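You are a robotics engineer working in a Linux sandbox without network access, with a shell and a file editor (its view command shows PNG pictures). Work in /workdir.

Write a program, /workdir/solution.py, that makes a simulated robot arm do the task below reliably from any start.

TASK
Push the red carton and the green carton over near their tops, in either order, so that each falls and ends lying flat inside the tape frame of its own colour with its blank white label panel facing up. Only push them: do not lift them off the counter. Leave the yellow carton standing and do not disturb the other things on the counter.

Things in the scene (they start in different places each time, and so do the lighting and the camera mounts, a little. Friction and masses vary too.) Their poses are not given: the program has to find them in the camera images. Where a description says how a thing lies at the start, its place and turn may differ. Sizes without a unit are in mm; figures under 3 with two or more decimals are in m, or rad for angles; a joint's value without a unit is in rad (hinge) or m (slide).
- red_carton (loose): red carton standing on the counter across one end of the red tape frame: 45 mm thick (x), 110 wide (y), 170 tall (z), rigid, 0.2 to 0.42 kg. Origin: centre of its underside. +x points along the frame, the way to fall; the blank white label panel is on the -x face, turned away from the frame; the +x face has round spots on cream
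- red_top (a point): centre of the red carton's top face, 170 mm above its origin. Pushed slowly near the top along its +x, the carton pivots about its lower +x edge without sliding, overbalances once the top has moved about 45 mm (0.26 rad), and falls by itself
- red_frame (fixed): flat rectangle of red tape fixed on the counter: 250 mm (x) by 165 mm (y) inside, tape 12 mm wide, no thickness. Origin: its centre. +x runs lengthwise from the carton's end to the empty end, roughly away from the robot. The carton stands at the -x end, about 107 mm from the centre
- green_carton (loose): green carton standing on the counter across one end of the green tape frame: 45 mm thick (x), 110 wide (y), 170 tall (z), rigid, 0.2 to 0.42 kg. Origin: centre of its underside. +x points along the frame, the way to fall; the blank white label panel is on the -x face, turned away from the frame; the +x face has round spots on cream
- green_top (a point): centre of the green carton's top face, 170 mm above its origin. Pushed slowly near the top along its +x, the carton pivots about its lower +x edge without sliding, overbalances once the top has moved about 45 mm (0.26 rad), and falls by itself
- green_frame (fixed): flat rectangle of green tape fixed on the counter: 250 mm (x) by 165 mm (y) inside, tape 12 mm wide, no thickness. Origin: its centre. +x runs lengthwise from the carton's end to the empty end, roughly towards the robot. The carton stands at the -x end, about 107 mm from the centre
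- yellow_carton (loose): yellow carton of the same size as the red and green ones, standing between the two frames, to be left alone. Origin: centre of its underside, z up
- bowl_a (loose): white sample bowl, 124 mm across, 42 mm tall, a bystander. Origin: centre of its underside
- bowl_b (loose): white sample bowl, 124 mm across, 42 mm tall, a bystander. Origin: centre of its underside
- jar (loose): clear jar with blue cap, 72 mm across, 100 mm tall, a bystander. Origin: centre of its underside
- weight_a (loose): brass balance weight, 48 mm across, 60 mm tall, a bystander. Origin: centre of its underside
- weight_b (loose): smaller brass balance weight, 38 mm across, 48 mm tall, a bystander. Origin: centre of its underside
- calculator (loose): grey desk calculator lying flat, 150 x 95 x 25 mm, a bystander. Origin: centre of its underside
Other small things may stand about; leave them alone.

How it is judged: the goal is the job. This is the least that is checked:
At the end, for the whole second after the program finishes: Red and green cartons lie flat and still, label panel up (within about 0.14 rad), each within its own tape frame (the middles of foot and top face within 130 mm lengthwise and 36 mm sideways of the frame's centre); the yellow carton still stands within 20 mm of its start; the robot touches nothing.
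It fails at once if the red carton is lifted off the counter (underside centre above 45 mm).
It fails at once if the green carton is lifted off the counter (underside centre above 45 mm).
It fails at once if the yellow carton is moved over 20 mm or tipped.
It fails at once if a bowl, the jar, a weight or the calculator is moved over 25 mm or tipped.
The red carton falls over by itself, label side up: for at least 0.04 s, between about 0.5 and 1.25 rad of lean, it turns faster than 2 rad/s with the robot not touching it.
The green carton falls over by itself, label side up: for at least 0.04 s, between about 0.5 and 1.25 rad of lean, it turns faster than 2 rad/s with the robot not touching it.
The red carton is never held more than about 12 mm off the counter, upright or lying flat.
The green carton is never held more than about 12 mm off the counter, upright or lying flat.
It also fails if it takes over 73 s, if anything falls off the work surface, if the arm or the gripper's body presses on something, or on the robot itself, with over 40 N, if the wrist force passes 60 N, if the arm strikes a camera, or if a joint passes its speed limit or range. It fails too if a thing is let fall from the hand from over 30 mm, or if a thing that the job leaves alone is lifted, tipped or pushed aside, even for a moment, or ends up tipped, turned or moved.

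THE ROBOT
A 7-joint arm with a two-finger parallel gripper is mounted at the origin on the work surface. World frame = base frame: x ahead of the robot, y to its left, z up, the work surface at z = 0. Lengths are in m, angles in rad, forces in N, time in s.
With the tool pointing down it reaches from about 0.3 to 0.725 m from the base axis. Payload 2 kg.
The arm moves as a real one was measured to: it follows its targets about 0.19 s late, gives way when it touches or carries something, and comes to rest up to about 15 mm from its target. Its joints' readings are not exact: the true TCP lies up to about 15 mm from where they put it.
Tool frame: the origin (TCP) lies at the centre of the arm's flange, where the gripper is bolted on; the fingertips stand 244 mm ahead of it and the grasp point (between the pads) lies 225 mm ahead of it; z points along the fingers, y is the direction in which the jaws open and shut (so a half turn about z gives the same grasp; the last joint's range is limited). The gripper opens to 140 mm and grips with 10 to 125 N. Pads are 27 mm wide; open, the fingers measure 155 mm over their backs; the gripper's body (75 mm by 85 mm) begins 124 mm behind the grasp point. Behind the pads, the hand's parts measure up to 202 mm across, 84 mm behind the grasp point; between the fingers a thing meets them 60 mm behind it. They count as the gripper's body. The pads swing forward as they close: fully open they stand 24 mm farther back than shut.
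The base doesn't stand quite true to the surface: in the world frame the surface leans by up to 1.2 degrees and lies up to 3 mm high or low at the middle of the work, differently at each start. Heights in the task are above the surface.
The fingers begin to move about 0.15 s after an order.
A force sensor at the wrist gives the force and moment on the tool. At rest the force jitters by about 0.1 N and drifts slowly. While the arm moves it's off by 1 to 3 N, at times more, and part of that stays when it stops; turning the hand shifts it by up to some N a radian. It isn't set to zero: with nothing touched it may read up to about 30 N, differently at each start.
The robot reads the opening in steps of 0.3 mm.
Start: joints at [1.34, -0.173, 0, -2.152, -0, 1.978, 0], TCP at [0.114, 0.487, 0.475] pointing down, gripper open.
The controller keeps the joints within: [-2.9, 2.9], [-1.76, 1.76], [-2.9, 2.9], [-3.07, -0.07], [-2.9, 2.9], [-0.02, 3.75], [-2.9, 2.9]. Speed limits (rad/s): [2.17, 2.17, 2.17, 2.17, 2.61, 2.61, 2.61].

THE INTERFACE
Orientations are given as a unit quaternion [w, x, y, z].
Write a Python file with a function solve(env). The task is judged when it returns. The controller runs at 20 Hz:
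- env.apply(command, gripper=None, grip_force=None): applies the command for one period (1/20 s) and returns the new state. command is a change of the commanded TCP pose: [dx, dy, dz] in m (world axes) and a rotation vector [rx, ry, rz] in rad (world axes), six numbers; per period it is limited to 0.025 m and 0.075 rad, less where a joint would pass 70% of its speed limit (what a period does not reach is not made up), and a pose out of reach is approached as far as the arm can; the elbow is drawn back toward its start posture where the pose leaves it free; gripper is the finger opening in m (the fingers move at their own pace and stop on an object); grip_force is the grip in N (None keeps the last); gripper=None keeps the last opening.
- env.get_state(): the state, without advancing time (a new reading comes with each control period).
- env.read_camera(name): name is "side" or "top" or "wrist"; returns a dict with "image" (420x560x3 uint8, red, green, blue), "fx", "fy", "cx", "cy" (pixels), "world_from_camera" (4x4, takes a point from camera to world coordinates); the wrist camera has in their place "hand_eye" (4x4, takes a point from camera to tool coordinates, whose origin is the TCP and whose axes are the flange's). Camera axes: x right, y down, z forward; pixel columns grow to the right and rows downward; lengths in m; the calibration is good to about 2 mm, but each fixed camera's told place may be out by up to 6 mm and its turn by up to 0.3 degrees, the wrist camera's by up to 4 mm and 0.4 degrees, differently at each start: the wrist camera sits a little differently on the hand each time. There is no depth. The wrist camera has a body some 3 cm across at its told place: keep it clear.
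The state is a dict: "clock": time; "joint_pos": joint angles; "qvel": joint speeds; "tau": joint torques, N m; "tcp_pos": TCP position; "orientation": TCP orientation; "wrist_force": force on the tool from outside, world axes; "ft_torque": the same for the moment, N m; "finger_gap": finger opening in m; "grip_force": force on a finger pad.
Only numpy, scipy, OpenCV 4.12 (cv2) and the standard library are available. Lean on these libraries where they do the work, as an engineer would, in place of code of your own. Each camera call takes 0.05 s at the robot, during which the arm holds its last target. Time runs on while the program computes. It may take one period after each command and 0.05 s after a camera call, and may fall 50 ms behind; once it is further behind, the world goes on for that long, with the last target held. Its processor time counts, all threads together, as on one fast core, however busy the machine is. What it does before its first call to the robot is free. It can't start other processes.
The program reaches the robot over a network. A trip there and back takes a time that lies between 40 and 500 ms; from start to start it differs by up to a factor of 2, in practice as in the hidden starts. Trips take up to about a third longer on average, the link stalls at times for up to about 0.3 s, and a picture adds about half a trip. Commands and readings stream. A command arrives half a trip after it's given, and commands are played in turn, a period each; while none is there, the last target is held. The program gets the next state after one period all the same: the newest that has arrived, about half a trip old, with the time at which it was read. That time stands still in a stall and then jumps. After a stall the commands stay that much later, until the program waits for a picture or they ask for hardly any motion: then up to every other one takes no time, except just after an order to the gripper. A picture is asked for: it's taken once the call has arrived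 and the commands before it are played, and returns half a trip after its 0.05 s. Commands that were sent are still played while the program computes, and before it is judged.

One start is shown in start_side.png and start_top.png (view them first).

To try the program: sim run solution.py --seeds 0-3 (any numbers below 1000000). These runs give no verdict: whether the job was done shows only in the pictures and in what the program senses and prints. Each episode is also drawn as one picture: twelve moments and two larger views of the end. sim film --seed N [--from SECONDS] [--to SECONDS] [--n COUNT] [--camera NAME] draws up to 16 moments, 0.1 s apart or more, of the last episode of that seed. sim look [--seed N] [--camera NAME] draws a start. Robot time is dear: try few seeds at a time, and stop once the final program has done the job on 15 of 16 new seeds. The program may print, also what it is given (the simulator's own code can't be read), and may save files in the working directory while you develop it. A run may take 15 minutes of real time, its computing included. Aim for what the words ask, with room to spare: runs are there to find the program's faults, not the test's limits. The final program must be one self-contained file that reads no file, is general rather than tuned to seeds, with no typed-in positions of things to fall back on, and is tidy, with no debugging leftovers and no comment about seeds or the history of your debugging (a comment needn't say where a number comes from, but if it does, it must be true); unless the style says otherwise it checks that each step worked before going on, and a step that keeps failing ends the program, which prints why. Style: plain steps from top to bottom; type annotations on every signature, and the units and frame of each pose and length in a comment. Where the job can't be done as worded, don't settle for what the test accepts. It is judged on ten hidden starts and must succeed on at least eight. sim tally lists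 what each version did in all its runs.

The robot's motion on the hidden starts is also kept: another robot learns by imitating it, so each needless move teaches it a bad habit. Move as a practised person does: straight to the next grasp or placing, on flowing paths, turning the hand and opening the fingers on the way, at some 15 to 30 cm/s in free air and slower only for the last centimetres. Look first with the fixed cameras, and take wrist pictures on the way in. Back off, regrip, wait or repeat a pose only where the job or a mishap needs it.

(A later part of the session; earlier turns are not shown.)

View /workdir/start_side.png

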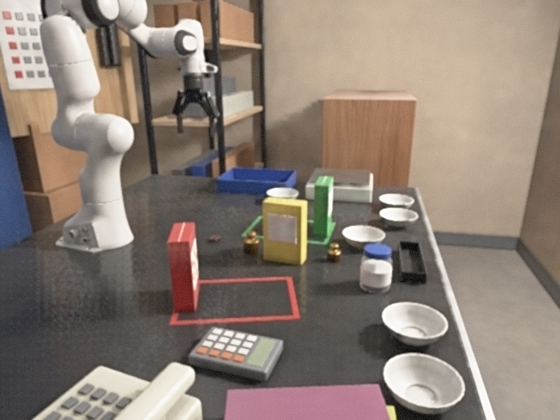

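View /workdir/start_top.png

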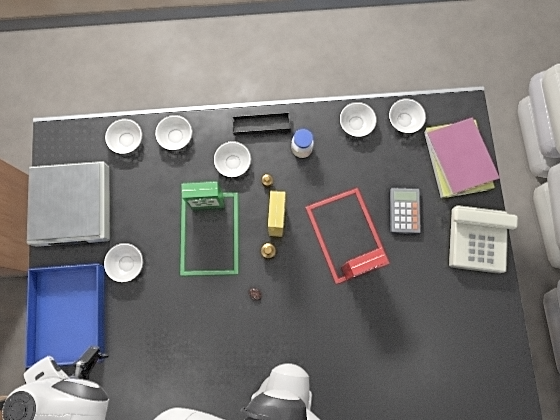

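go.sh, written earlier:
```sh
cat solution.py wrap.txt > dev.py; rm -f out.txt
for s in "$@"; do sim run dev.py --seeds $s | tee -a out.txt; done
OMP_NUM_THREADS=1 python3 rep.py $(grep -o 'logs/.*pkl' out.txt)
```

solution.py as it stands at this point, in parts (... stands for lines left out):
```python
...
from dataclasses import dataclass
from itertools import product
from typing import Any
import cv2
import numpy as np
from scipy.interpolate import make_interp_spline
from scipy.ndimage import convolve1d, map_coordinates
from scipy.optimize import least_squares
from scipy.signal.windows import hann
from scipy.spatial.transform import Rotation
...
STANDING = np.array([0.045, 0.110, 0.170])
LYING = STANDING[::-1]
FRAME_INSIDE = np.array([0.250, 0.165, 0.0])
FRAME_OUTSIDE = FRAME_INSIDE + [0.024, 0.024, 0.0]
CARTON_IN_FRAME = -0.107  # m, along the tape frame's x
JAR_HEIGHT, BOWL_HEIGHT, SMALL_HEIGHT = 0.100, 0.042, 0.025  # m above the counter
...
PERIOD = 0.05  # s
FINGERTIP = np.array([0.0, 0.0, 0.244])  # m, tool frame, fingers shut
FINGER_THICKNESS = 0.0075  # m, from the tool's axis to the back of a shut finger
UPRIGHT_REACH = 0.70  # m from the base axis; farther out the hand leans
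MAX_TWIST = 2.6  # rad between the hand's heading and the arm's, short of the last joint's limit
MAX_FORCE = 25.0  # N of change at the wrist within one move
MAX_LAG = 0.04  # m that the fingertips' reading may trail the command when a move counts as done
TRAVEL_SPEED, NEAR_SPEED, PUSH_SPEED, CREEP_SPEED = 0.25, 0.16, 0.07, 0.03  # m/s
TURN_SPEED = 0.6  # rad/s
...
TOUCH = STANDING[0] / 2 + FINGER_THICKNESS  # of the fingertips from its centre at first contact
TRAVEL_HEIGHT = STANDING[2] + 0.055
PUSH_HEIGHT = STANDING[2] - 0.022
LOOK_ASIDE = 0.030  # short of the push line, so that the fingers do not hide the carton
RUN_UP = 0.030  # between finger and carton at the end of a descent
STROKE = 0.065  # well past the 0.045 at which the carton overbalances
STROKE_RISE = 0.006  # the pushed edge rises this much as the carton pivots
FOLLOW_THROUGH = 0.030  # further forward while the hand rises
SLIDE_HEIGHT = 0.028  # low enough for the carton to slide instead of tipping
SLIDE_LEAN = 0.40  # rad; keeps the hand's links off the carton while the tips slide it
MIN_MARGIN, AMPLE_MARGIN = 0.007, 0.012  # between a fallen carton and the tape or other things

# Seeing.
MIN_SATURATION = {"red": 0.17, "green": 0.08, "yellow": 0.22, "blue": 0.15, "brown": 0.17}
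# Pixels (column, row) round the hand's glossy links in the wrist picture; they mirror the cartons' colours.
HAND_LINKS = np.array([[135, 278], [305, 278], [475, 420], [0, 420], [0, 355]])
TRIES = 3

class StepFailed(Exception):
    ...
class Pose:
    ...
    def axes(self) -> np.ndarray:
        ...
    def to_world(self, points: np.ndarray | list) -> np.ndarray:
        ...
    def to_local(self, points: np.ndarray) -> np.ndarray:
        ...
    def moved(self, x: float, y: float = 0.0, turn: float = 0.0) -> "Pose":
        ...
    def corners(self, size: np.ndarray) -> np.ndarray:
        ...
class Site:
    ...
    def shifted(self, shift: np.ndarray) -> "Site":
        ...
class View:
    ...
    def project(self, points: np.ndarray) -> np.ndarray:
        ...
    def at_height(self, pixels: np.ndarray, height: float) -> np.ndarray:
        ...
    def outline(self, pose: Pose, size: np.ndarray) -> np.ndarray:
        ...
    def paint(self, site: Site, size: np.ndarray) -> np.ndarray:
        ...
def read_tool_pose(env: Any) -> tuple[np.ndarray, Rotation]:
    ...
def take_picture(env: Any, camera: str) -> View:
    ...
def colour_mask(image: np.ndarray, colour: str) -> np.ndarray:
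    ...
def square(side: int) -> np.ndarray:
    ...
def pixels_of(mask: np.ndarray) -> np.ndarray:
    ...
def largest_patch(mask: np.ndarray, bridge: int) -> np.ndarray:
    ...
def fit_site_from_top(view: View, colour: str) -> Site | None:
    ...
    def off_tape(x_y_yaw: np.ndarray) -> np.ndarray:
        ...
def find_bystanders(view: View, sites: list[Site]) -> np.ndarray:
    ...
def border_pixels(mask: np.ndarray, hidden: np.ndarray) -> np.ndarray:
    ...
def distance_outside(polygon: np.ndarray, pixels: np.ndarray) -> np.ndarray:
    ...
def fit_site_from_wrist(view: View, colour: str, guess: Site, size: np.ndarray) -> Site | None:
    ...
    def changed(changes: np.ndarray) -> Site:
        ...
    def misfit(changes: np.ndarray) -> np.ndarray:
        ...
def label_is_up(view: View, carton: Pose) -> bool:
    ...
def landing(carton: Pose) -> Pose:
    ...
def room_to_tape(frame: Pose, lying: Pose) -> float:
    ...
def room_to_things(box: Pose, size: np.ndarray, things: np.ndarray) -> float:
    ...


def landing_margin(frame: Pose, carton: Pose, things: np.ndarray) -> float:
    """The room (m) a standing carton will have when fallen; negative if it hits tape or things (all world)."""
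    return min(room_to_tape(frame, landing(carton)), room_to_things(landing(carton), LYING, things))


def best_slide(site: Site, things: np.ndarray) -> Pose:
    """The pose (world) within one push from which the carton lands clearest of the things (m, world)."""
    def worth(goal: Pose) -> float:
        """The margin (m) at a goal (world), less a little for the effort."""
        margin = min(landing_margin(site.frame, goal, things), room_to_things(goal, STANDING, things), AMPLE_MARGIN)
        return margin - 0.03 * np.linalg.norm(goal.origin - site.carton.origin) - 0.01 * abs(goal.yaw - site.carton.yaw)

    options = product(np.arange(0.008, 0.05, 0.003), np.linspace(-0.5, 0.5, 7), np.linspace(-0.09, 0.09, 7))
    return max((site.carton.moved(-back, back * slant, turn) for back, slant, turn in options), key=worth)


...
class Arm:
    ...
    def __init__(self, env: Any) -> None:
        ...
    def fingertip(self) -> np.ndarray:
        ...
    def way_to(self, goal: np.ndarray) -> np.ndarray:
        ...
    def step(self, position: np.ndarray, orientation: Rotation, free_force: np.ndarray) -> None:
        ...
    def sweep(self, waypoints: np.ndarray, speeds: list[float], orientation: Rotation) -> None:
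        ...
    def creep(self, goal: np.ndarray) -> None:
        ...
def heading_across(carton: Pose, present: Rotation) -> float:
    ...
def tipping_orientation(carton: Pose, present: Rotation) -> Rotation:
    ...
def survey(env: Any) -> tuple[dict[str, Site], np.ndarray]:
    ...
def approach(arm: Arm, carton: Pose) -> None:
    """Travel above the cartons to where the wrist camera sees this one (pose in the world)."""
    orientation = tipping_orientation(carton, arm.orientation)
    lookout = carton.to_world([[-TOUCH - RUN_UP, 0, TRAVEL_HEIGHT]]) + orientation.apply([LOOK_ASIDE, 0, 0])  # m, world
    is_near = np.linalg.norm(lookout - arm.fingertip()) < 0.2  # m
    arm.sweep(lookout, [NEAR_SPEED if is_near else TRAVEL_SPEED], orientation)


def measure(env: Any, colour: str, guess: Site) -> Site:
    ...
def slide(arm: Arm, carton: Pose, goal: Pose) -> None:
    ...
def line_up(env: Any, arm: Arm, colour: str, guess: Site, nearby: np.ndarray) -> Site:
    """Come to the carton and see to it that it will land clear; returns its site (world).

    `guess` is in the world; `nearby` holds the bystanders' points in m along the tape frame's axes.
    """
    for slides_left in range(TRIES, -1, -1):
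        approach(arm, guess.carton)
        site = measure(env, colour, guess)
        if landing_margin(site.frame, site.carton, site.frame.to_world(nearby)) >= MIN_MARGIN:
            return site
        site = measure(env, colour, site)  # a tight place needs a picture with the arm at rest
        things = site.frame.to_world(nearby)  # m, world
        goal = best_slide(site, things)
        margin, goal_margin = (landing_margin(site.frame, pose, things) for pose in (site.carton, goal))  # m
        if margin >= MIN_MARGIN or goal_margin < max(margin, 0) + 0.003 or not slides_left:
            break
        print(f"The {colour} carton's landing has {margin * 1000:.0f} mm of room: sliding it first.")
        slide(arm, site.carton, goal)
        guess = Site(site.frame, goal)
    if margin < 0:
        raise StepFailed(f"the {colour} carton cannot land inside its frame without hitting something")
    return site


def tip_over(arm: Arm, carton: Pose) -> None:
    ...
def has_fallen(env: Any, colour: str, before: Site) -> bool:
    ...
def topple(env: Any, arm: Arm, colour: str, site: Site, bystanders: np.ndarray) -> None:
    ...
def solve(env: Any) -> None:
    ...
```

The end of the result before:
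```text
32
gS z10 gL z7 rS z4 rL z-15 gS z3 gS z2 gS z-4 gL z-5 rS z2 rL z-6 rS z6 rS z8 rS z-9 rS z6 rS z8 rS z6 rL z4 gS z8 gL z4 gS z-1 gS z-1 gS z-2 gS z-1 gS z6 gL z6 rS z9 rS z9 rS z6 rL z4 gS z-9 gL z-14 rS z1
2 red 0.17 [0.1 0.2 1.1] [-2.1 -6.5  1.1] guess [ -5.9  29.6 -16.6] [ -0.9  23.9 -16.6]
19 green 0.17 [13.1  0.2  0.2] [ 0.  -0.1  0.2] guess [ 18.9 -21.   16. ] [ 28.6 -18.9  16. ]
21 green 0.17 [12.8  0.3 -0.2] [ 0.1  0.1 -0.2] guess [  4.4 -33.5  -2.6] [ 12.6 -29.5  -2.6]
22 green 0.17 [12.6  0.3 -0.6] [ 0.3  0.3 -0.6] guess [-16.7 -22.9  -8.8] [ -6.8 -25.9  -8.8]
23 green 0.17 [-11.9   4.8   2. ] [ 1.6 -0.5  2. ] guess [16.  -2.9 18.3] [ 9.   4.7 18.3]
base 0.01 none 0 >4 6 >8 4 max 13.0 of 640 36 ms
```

```bash
cd /workdir; bash go.sh 140 139 104
```

View /workdir/pics/z.png

```text
seed 140: ran (34.15 s, 0.29 s of it while the program computed)
  peaks (forces smoothed over 0.04 s; joint_speed as a share of its limit): {'wrist_N': 1.93, 'joint_speed': 0.34}
  printed:
    The green carton's landing has -17 mm of room: sliding it first.
    The green carton lies label up, 11 mm clear of its tape.
    The red carton's landing has 6 mm of room: sliding it first.
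    The red carton lies label up, 16 mm clear of its tape.
    logs/1799219014571905942.pkl
seed 140 drawn, picture: /workdir/pics/film_26_140.png
1 run
seed 139: ran (5.25 s, 0.17 s of it while the program computed)
  peaks (forces smoothed over 0.04 s; joint_speed as a share of its limit): {'wrist_N': 1.64, 'joint_speed': 0.18}
  printed:
    Stopped: the red carton cannot land inside its frame without hitting something.
    logs/1799219023345633836.pkl
seed 139 drawn, picture: /workdir/pics/film_27_139.png
1 run
seed 104: ran (4.92 s, 0.15 s of it while the program computed)
  peaks (forces smoothed over 0.04 s; joint_speed as a share of its limit): {'wrist_N': 1.6, 'joint_speed': 0.21}
  printed:
    Stopped: the red carton cannot land inside its frame without hitting something.
    logs/1799219031119575680.pkl
seed 104 drawn, picture: /workdir/pics/film_28_104.png
1 run
logs/1799219014571905942.pkl q7 min -2.17 q4 max -1.48
   green S frame shift [12.7 -5.2 -1.3] z -1 carton [-100.1   -0.3   -5.5] expected [-107.    0.    0.] 37ms
   green S frame shift [ 5.7 -2.9  2.1] z 1 carton [-98.9   0.6  -5.1] expected [-100.1   -0.3   -5.5] 30ms
The green carton's landing has -17 mm of room: sliding it first.
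   green S frame shift [-2.8  1.8 -2.6] z -2 carton [-135.    15.    -1.5] expected [-130.1   18.2    0.9] 42ms
   green S frame shift [ 2.1 -0.8  1. ] z -1 carton [-135.    15.5   -1.5] expected [-135.    15.    -1.5] 39ms
   green L frame shift [ 2.3  1.3 -3.5] z -4 carton [-25.8  16.1  -0.7] expected [-27.6  13.9  -1.5] 29ms
The green carton lies label up, 11 mm clear of its tape.
   red S frame shift [ 12.6 -10.2   2.7] z 3 carton [-100.8   11.4    5. ] expected [-107.    0.    0.] 37ms
   red S frame shift [-3.3 -4.9 -1. ] z 2 carton [-100.    11.4    5.4] expected [-100.8   11.4    5. ] 30ms
The red carton's landing has 6 mm of room: sliding it first.
   red S frame shift [ 0.4 -1.1  0.1] z 2 carton [-108.7    7.1    4.8] expected [-113.6    3.7    5.4] 44ms
   red L frame shift [-2.3  0.1 -1.7] z 0 carton [-2.7  7.4  4.4] expected [-1.3 12.3  4.8] 41ms
The red carton lies label up, 16 mm clear of its tape.
logs/1799219023345633836.pkl q7 min -0.73 q4 max -2.15
   red S frame shift [4.  2.4 4.1] z 4 carton [-103.4   -6.8   -2.9] expected [-107.    0.    0.] 30ms
   red S frame shift [ 3.1 -4.1  0.4] z 4 carton [-103.5   -6.4   -2.7] expected [-103.4   -6.8   -2.9] 28ms
Stopped: the red carton cannot land inside its frame without hitting something.
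logs/1799219031119575680.pkl q7 min -0.48 q4 max -1.85
   red S frame shift [14.2 -1.5  9. ] z 9 carton [-103.8   -8.3    1.7] expected [-107.   -0.    0.] 37ms
   red S frame shift [ 1.6 -2.3  7.8] z 17 carton [-102.8   -8.     2. ] expected [-103.8   -8.3    1.7] 39ms
Stopped: the red carton cannot land inside its frame without hitting something.
```

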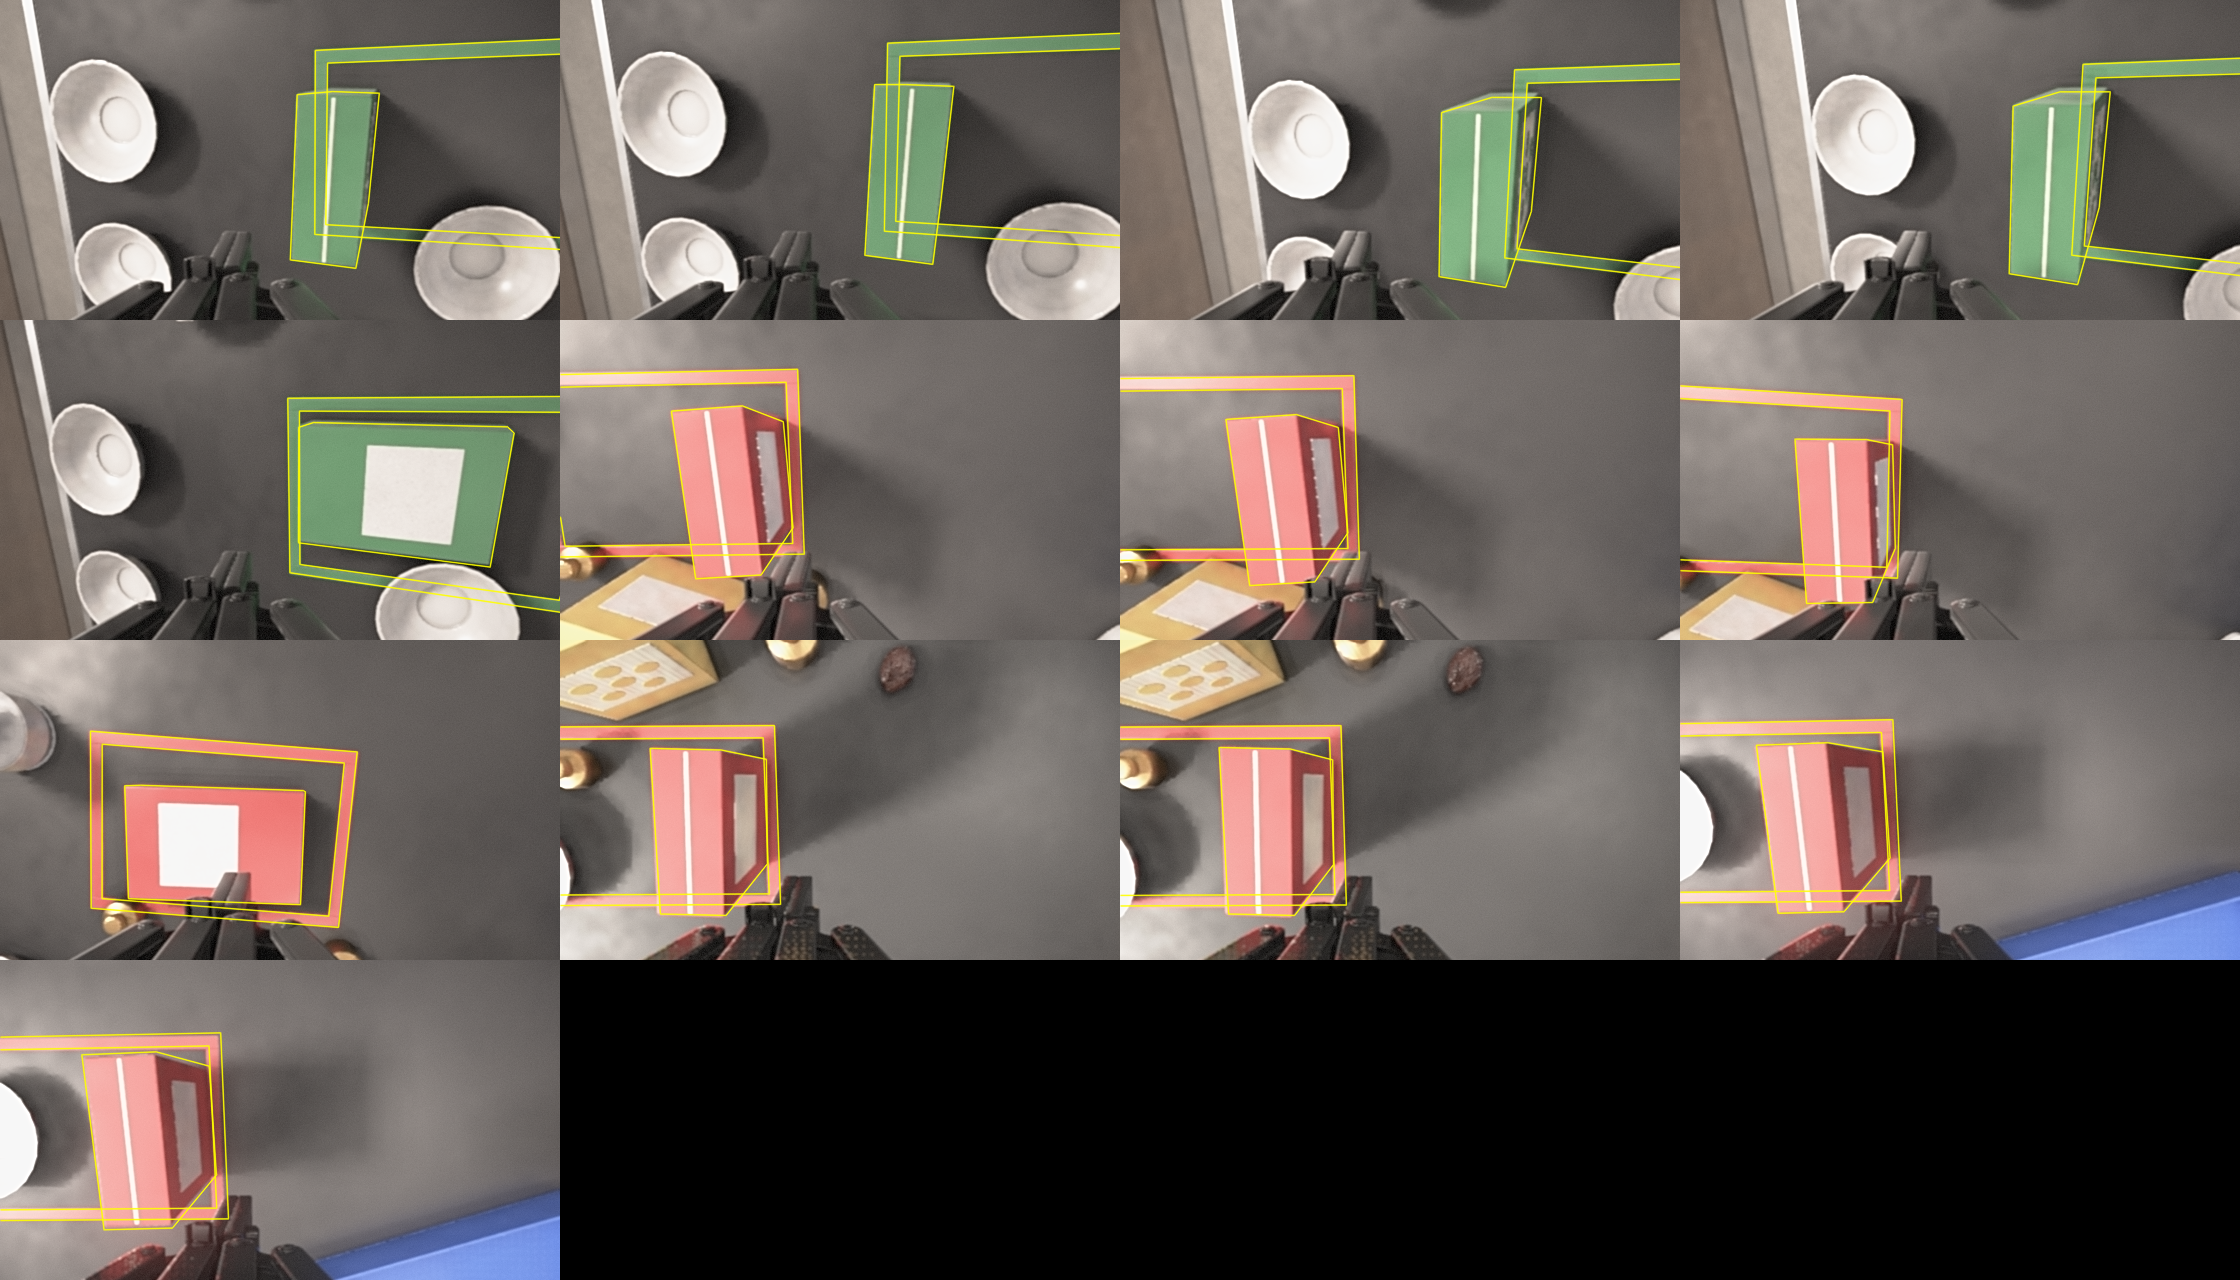

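```bash
cd /workdir; python3 - <<'E'
s=open('solution.py').read()
def R(a,b):
    global s
    assert s.count(a)==1,a
    s=s.replace(a,b)
R('''MIN_MARGIN, AMPLE_MARGIN = 0.007, 0.012  # between a fallen carton and the tape or other things
''','''THING_MARGIN, TAPE_MARGIN = 0.007, 0.004  # a carton that would land with less room is slid first
AMPLE_MARGIN = 0.012  # more room than this is not worth a longer slide
''')
R('''def best_slide(''','''def lands_clear(site: Site, things: np.ndarray) -> bool:
    """Whether the site's standing carton will land well clear of its tape and the things (m; all world)."""
    lying = landing(site.carton)
    return room_to_tape(site.frame, lying) >= TAPE_MARGIN and room_to_things(lying, LYING, things) >= THING_MARGIN


def best_slide(''')
R("        if landing_margin(site.frame, site.carton, site.frame.to_world(nearby)) >= MIN_MARGIN:","        if lands_clear(site, site.frame.to_world(nearby)):")
R("if margin >= MIN_MARGIN or goal_margin","if lands_clear(site, things) or goal_margin")
R('''    lookout = carton.to_world([[-TOUCH - RUN_UP, 0, TRAVEL_HEIGHT]]) + orientation.apply([LOOK_ASIDE, 0, 0])  # m, world
''','''    above = carton.to_world([[-TOUCH - RUN_UP, 0, TRAVEL_HEIGHT]])  # m, world
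    lookout = above + orientation.apply([LOOK_ASIDE, 0, 0])  # m, world
''')
open('solution.py','w').write(s)
E
awk 'length>120' solution.py; bash go.sh 2000 2001 2002 2003 2004 2005
```

View /workdir/pics/z.png

View /workdir/pics/d.png

```text
seed 2000: ran (12.14 s, 0.12 s of it while the program computed)
  peaks (forces smoothed over 0.04 s; joint_speed as a share of its limit): {'wrist_N': 1.63, 'joint_speed': 0.38}
  printed:
    The green carton lies label up, 14 mm clear of its tape.
    Stopped: the wrist camera does not show the red carton standing.
    logs/1799219070800886410.pkl
seed 2000 drawn, picture: /workdir/pics/film_29_2000.png
1 run
seed 2001: ran (22.47 s, 0.21 s of it while the program computed)
  peaks (forces smoothed over 0.04 s; joint_speed as a share of its limit): {'wrist_N': 2.04, 'joint_speed': 0.41}
  printed:
    The green carton's landing has 7 mm of room: sliding it first.
    The green carton lies label up, 22 mm clear of its tape.
    The red carton lies label up, 20 mm clear of its tape.
    logs/1799219095180932439.pkl
seed 2001 drawn, picture: /workdir/pics/film_30_2001.png
1 run
seed 2002: ran (14.92 s, 0.06 s of it while the program computed)
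  peaks (forces smoothed over 0.04 s; joint_speed as a share of its limit): {'wrist_N': 1.62, 'joint_speed': 0.3}
  printed:
    The green carton lies label up, 22 mm clear of its tape.
    The red carton lies label up, 3 mm clear of its tape.
    logs/1799219111353705908.pkl
seed 2002 drawn, picture: /workdir/pics/film_31_2002.png
1 run
seed 2003: ran (14.37 s, 0.07 s of it while the program computed)
  peaks (forces smoothed over 0.04 s; joint_speed as a share of its limit): {'wrist_N': 1.64, 'joint_speed': 0.4}
  printed:
    The green carton lies label up, 23 mm clear of its tape.
    The red carton lies label up, 17 mm clear of its tape.
    logs/1799219127029267607.pkl
seed 2003 drawn, picture: /workdir/pics/film_32_2003.png
1 run
seed 2004: ran (14.75 s, 0.07 s of it while the program computed)
  peaks (forces smoothed over 0.04 s; joint_speed as a share of its limit): {'wrist_N': 1.54, 'joint_speed': 0.28}
  printed:
    The green carton lies label up, 14 mm clear of its tape.
    The red carton lies label up, 26 mm clear of its tape.
    logs/1799219143206592493.pkl
seed 2004 drawn, picture: /workdir/pics/film_33_2004.png
1 run
seed 2005: ran (13.85 s, 0.12 s of it while the program computed)
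  peaks (forces smoothed over 0.04 s; joint_speed as a share of its limit): {'wrist_N': 1.54, 'joint_speed': 0.32}
  printed:
    The red carton lies label up, 22 mm clear of its tape.
    The green carton lies label up, 15 mm clear of its tape.
    logs/1799219159389705227.pkl
seed 2005 drawn, picture: /workdir/pics/film_34_2005.png
1 run
logs/1799219070800886410.pkl q7 min -1.95 q4 max -1.29
   green S frame shift [ 7.8 -7.9 -1.8] z -2 carton [-109.6   -7.5   -5.8] expected [-107.   -0.    0.] 30ms
   green L frame shift [ 6.7 -3.3 -1.9] z -4 carton [-1.5 -8.5 -6. ] expected [ -2.3 -13.7  -5.8] 34ms
The green carton lies label up, 14 mm clear of its tape.
   red S None 57ms
   red S None 38ms
   red S None 39ms
Stopped: the wrist camera does not show the red carton standing.
logs/1799219095180932439.pkl q7 min -2.25 q4 max -1.38
   green S frame shift [ 1.3 -0.6 -2.1] z -2 carton [-108.2   -9.3    1.4] expected [-107.   -0.    0.] 38ms
   green S frame shift [ 12.1 -10.8  -0.6] z -3 carton [-108.1  -10.1    1.7] expected [-108.2   -9.3    1.4] 33ms
The green carton's landing has 7 mm of room: sliding it first.
   green S frame shift [ 1.9  1.4 -2.8] z -5 carton [-120.3  -10.1    0.6] expected [-116.1  -10.2    1.7] 34ms
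   green L frame shift [-2.  -0.8  1.9] z -4 carton [-10.6  -4.5   0.6] expected [-12.8  -9.4   0.6] 35ms
The green carton lies label up, 22 mm clear of its tape.
   red S frame shift [  6.6 -12.1   1.4] z 1 carton [-105.4   14.2   -2.4] expected [-107.   -0.    0.] 42ms
   red L frame shift [-1.1 -1.5 -1. ] z 0 carton [ 4.8  3.7 -4.3] expected [ 2.  11.6 -2.4] 34ms
The red carton lies label up, 20 mm clear of its tape.
logs/1799219111353705908.pkl q7 min -1.89 q4 max -1.51
   green S frame shift [ 7.5 -8.8  1. ] z 1 carton [-100.3   -7.4    1.1] expected [-107.   -0.    0.] 29ms
   green L frame shift [10.6 -5.  -2.7] z -2 carton [ 4.8 -4.6  1.2] expected [ 7.2 -6.1  1.1] 27ms
The green carton lies label up, 22 mm clear of its tape.
   red S frame shift [  3.8 -17.1  -0.4] z -0 carton [-110.4   11.9    0.6] expected [-107.    0.    0.] 36ms
   red L frame shift [-5.6 -5.9 -0.5] z -1 carton [ 7.4 21.8 -3.5] expected [-2.9 12.6  0.6] 36ms
The red carton lies label up, 3 mm clear of its tape.
logs/1799219127029267607.pkl q7 min -2.33 q4 max -1.26
   green S frame shift [ 17.2  -9.1 -10.5] z -10 carton [-99.8  -5.2  -1.9] expected [-107.    0.    0.] 32ms
   green L frame shift [ 6.3 -3.7 -6.4] z -17 carton [ 5.9 -3.4 -0.9] expected [ 7.7 -7.2 -1.9] 30ms
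The green carton lies label up, 23 mm clear of its tape.
   red S frame shift [ 12.9 -13.2  -1. ] z -1 carton [-105.    -2.5   -1.8] expected [-107.    0.    0.] 33ms
   red L frame shift [-2.5 -2.2 -4.7] z -6 carton [ 5.9 -8.8 -1.5] expected [ 2.5 -4.5 -1.8] 36ms
The red carton lies label up, 17 mm clear of its tape.
logs/1799219143206592493.pkl q7 min -2.33 q4 max -1.47
   green S frame shift [12.8 -8.3  2.2] z 2 carton [-102.7    4.     2.9] expected [-107.   -0.    0.] 31ms
   green L frame shift [ 6.2 -1.5 -2.2] z -0 carton [1.1 9.6 4.4] expected [4.7 7.2 2.9] 30ms
The green carton lies label up, 14 mm clear of its tape.
   red S frame shift [  5.3 -14.3  -1.2] z -1 carton [-108.     5.8    1.6] expected [-107.   -0.    0.] 32ms
   red L frame shift [-3.4 -6.2 -1.4] z -3 carton [-3.1  0.9 -1.2] expected [-0.5  7.5  1.6] 33ms
The red carton lies label up, 26 mm clear of its tape.
logs/1799219159389705227.pkl q7 min -2.20 q4 max -1.57
   red S frame shift [ 4.2 -8.8  5.6] z 6 carton [-113.5    4.4    0.8] expected [-107.   -0.    0.] 30ms
   red L frame shift [ 4.2 -5.4 -1.8] z 4 carton [-0.3  4.5  1.7] expected [-6.   5.2  0.8] 36ms
The red carton lies label up, 22 mm clear of its tape.
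   green S frame shift [  2.3 -10.6  -0. ] z -0 carton [-98.5   1.1   5.2] expected [-107.   -0.    0.] 43ms
   green L frame shift [ 1.8 -8.  -7. ] z -7 carton [9.8 8.2 5.2] expected [8.9 6.6 5.2] 31ms
The green carton lies label up, 15 mm clear of its tape.
```

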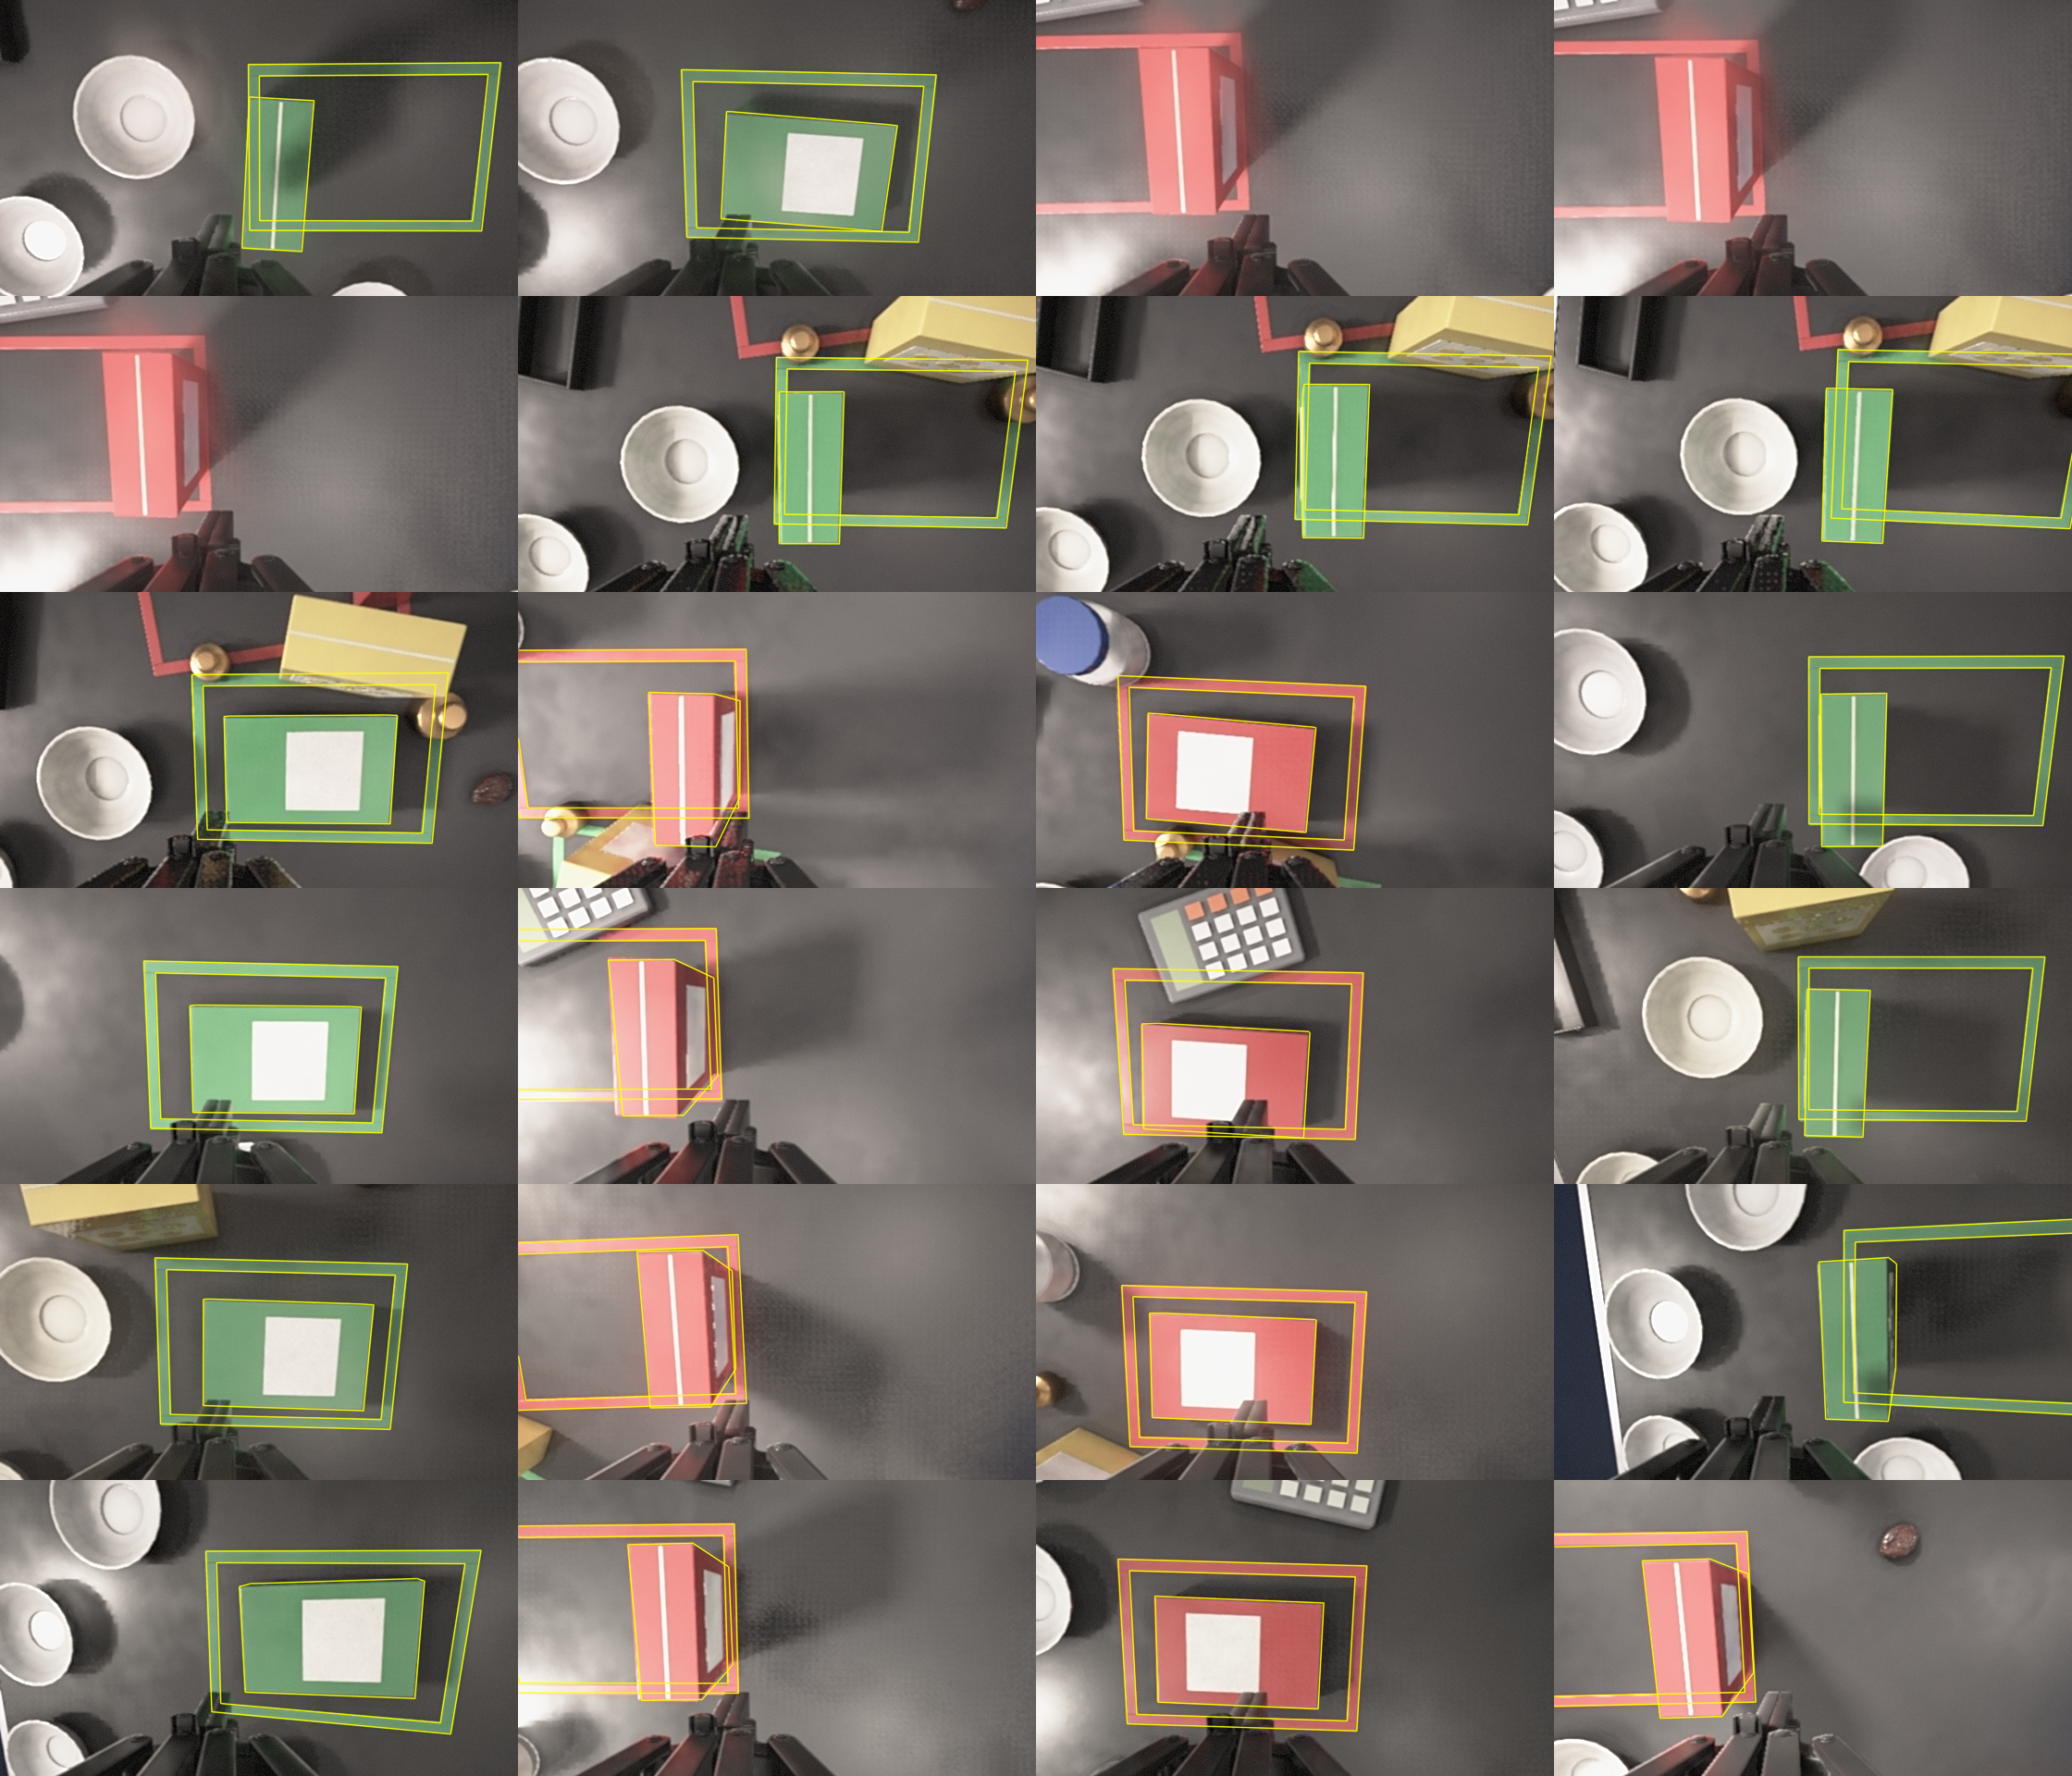

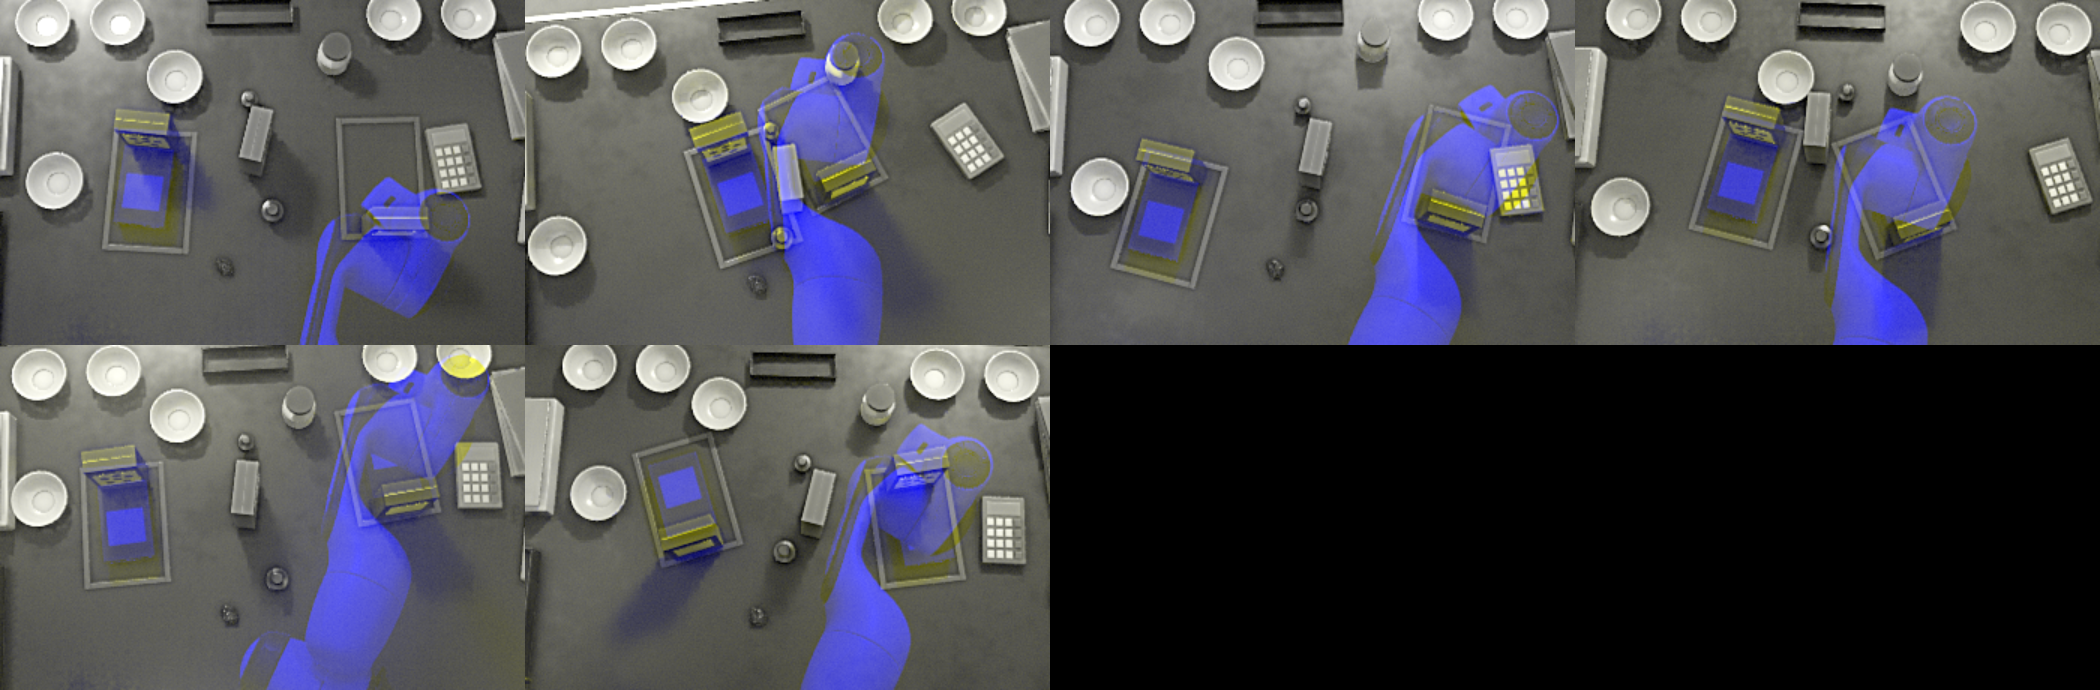

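```bash
cd /workdir; sim film --seed 2002 --from 11.2 --to 12.7 --n 16 --camera wrist; cat > c.py <<'E'
import pickle,numpy as np,cv2,solution as S
def views(f):
    log,ex=pickle.load(open(f,'rb')); out=[]
    for i,e in enumerate(log):
        if e[0]=='c':
            st=[log[i-1][-1],e[3]]
            class E:
                def get_state(s): return st.pop(0)
                def read_camera(s,n): return e[2]
            out.append(S.take_picture(E(),e[1]))
    return out
if __name__=='__main__':
    V=views('logs/1799219111353705908.pkl'); v=V[0]
    F={c:S.fit_site_from_top(v,c) for c in('red','green')}; O=S.find_bystanders(v,list(F.values()))
    print(S.room_to_things(S.landing(F['red'].carton),S.LYING,O))
    im=cv2.resize(v.image[:,:,::-1],None,fx=4,fy=4,interpolation=cv2.INTER_CUBIC); raw=im.copy()
    for p in v.project(O): cv2.circle(im,tuple((p*4+2).astype(int).tolist()),1,(255,0,255),-1)
    a=np.hstack([raw[680:1180,1240:1800],im[680:1180,1240:1800]])
    t=[]
    for w in (views('logs/1799219070800886410.pkl')[3],V[3]):
        r,g,b=cv2.split(w.image.astype(np.float32)); st=r-np.maximum(g,b)-abs(g-b)
        t.append(np.hstack([cv2.applyColorMap(np.uint8(x.clip(0,255)),cv2.COLORMAP_TURBO) for x in (st/(r+30)*450,st*1.8)])[:300])
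    cv2.imwrite('pics/z.png',np.vstack([a]+t))
E
python3 c.py
```

View /workdir/pics/z.png

View /workdir/pics/part_2_2002.png

```text
picture: /workdir/pics/part_2_2002.png
0.043679611949061954
```

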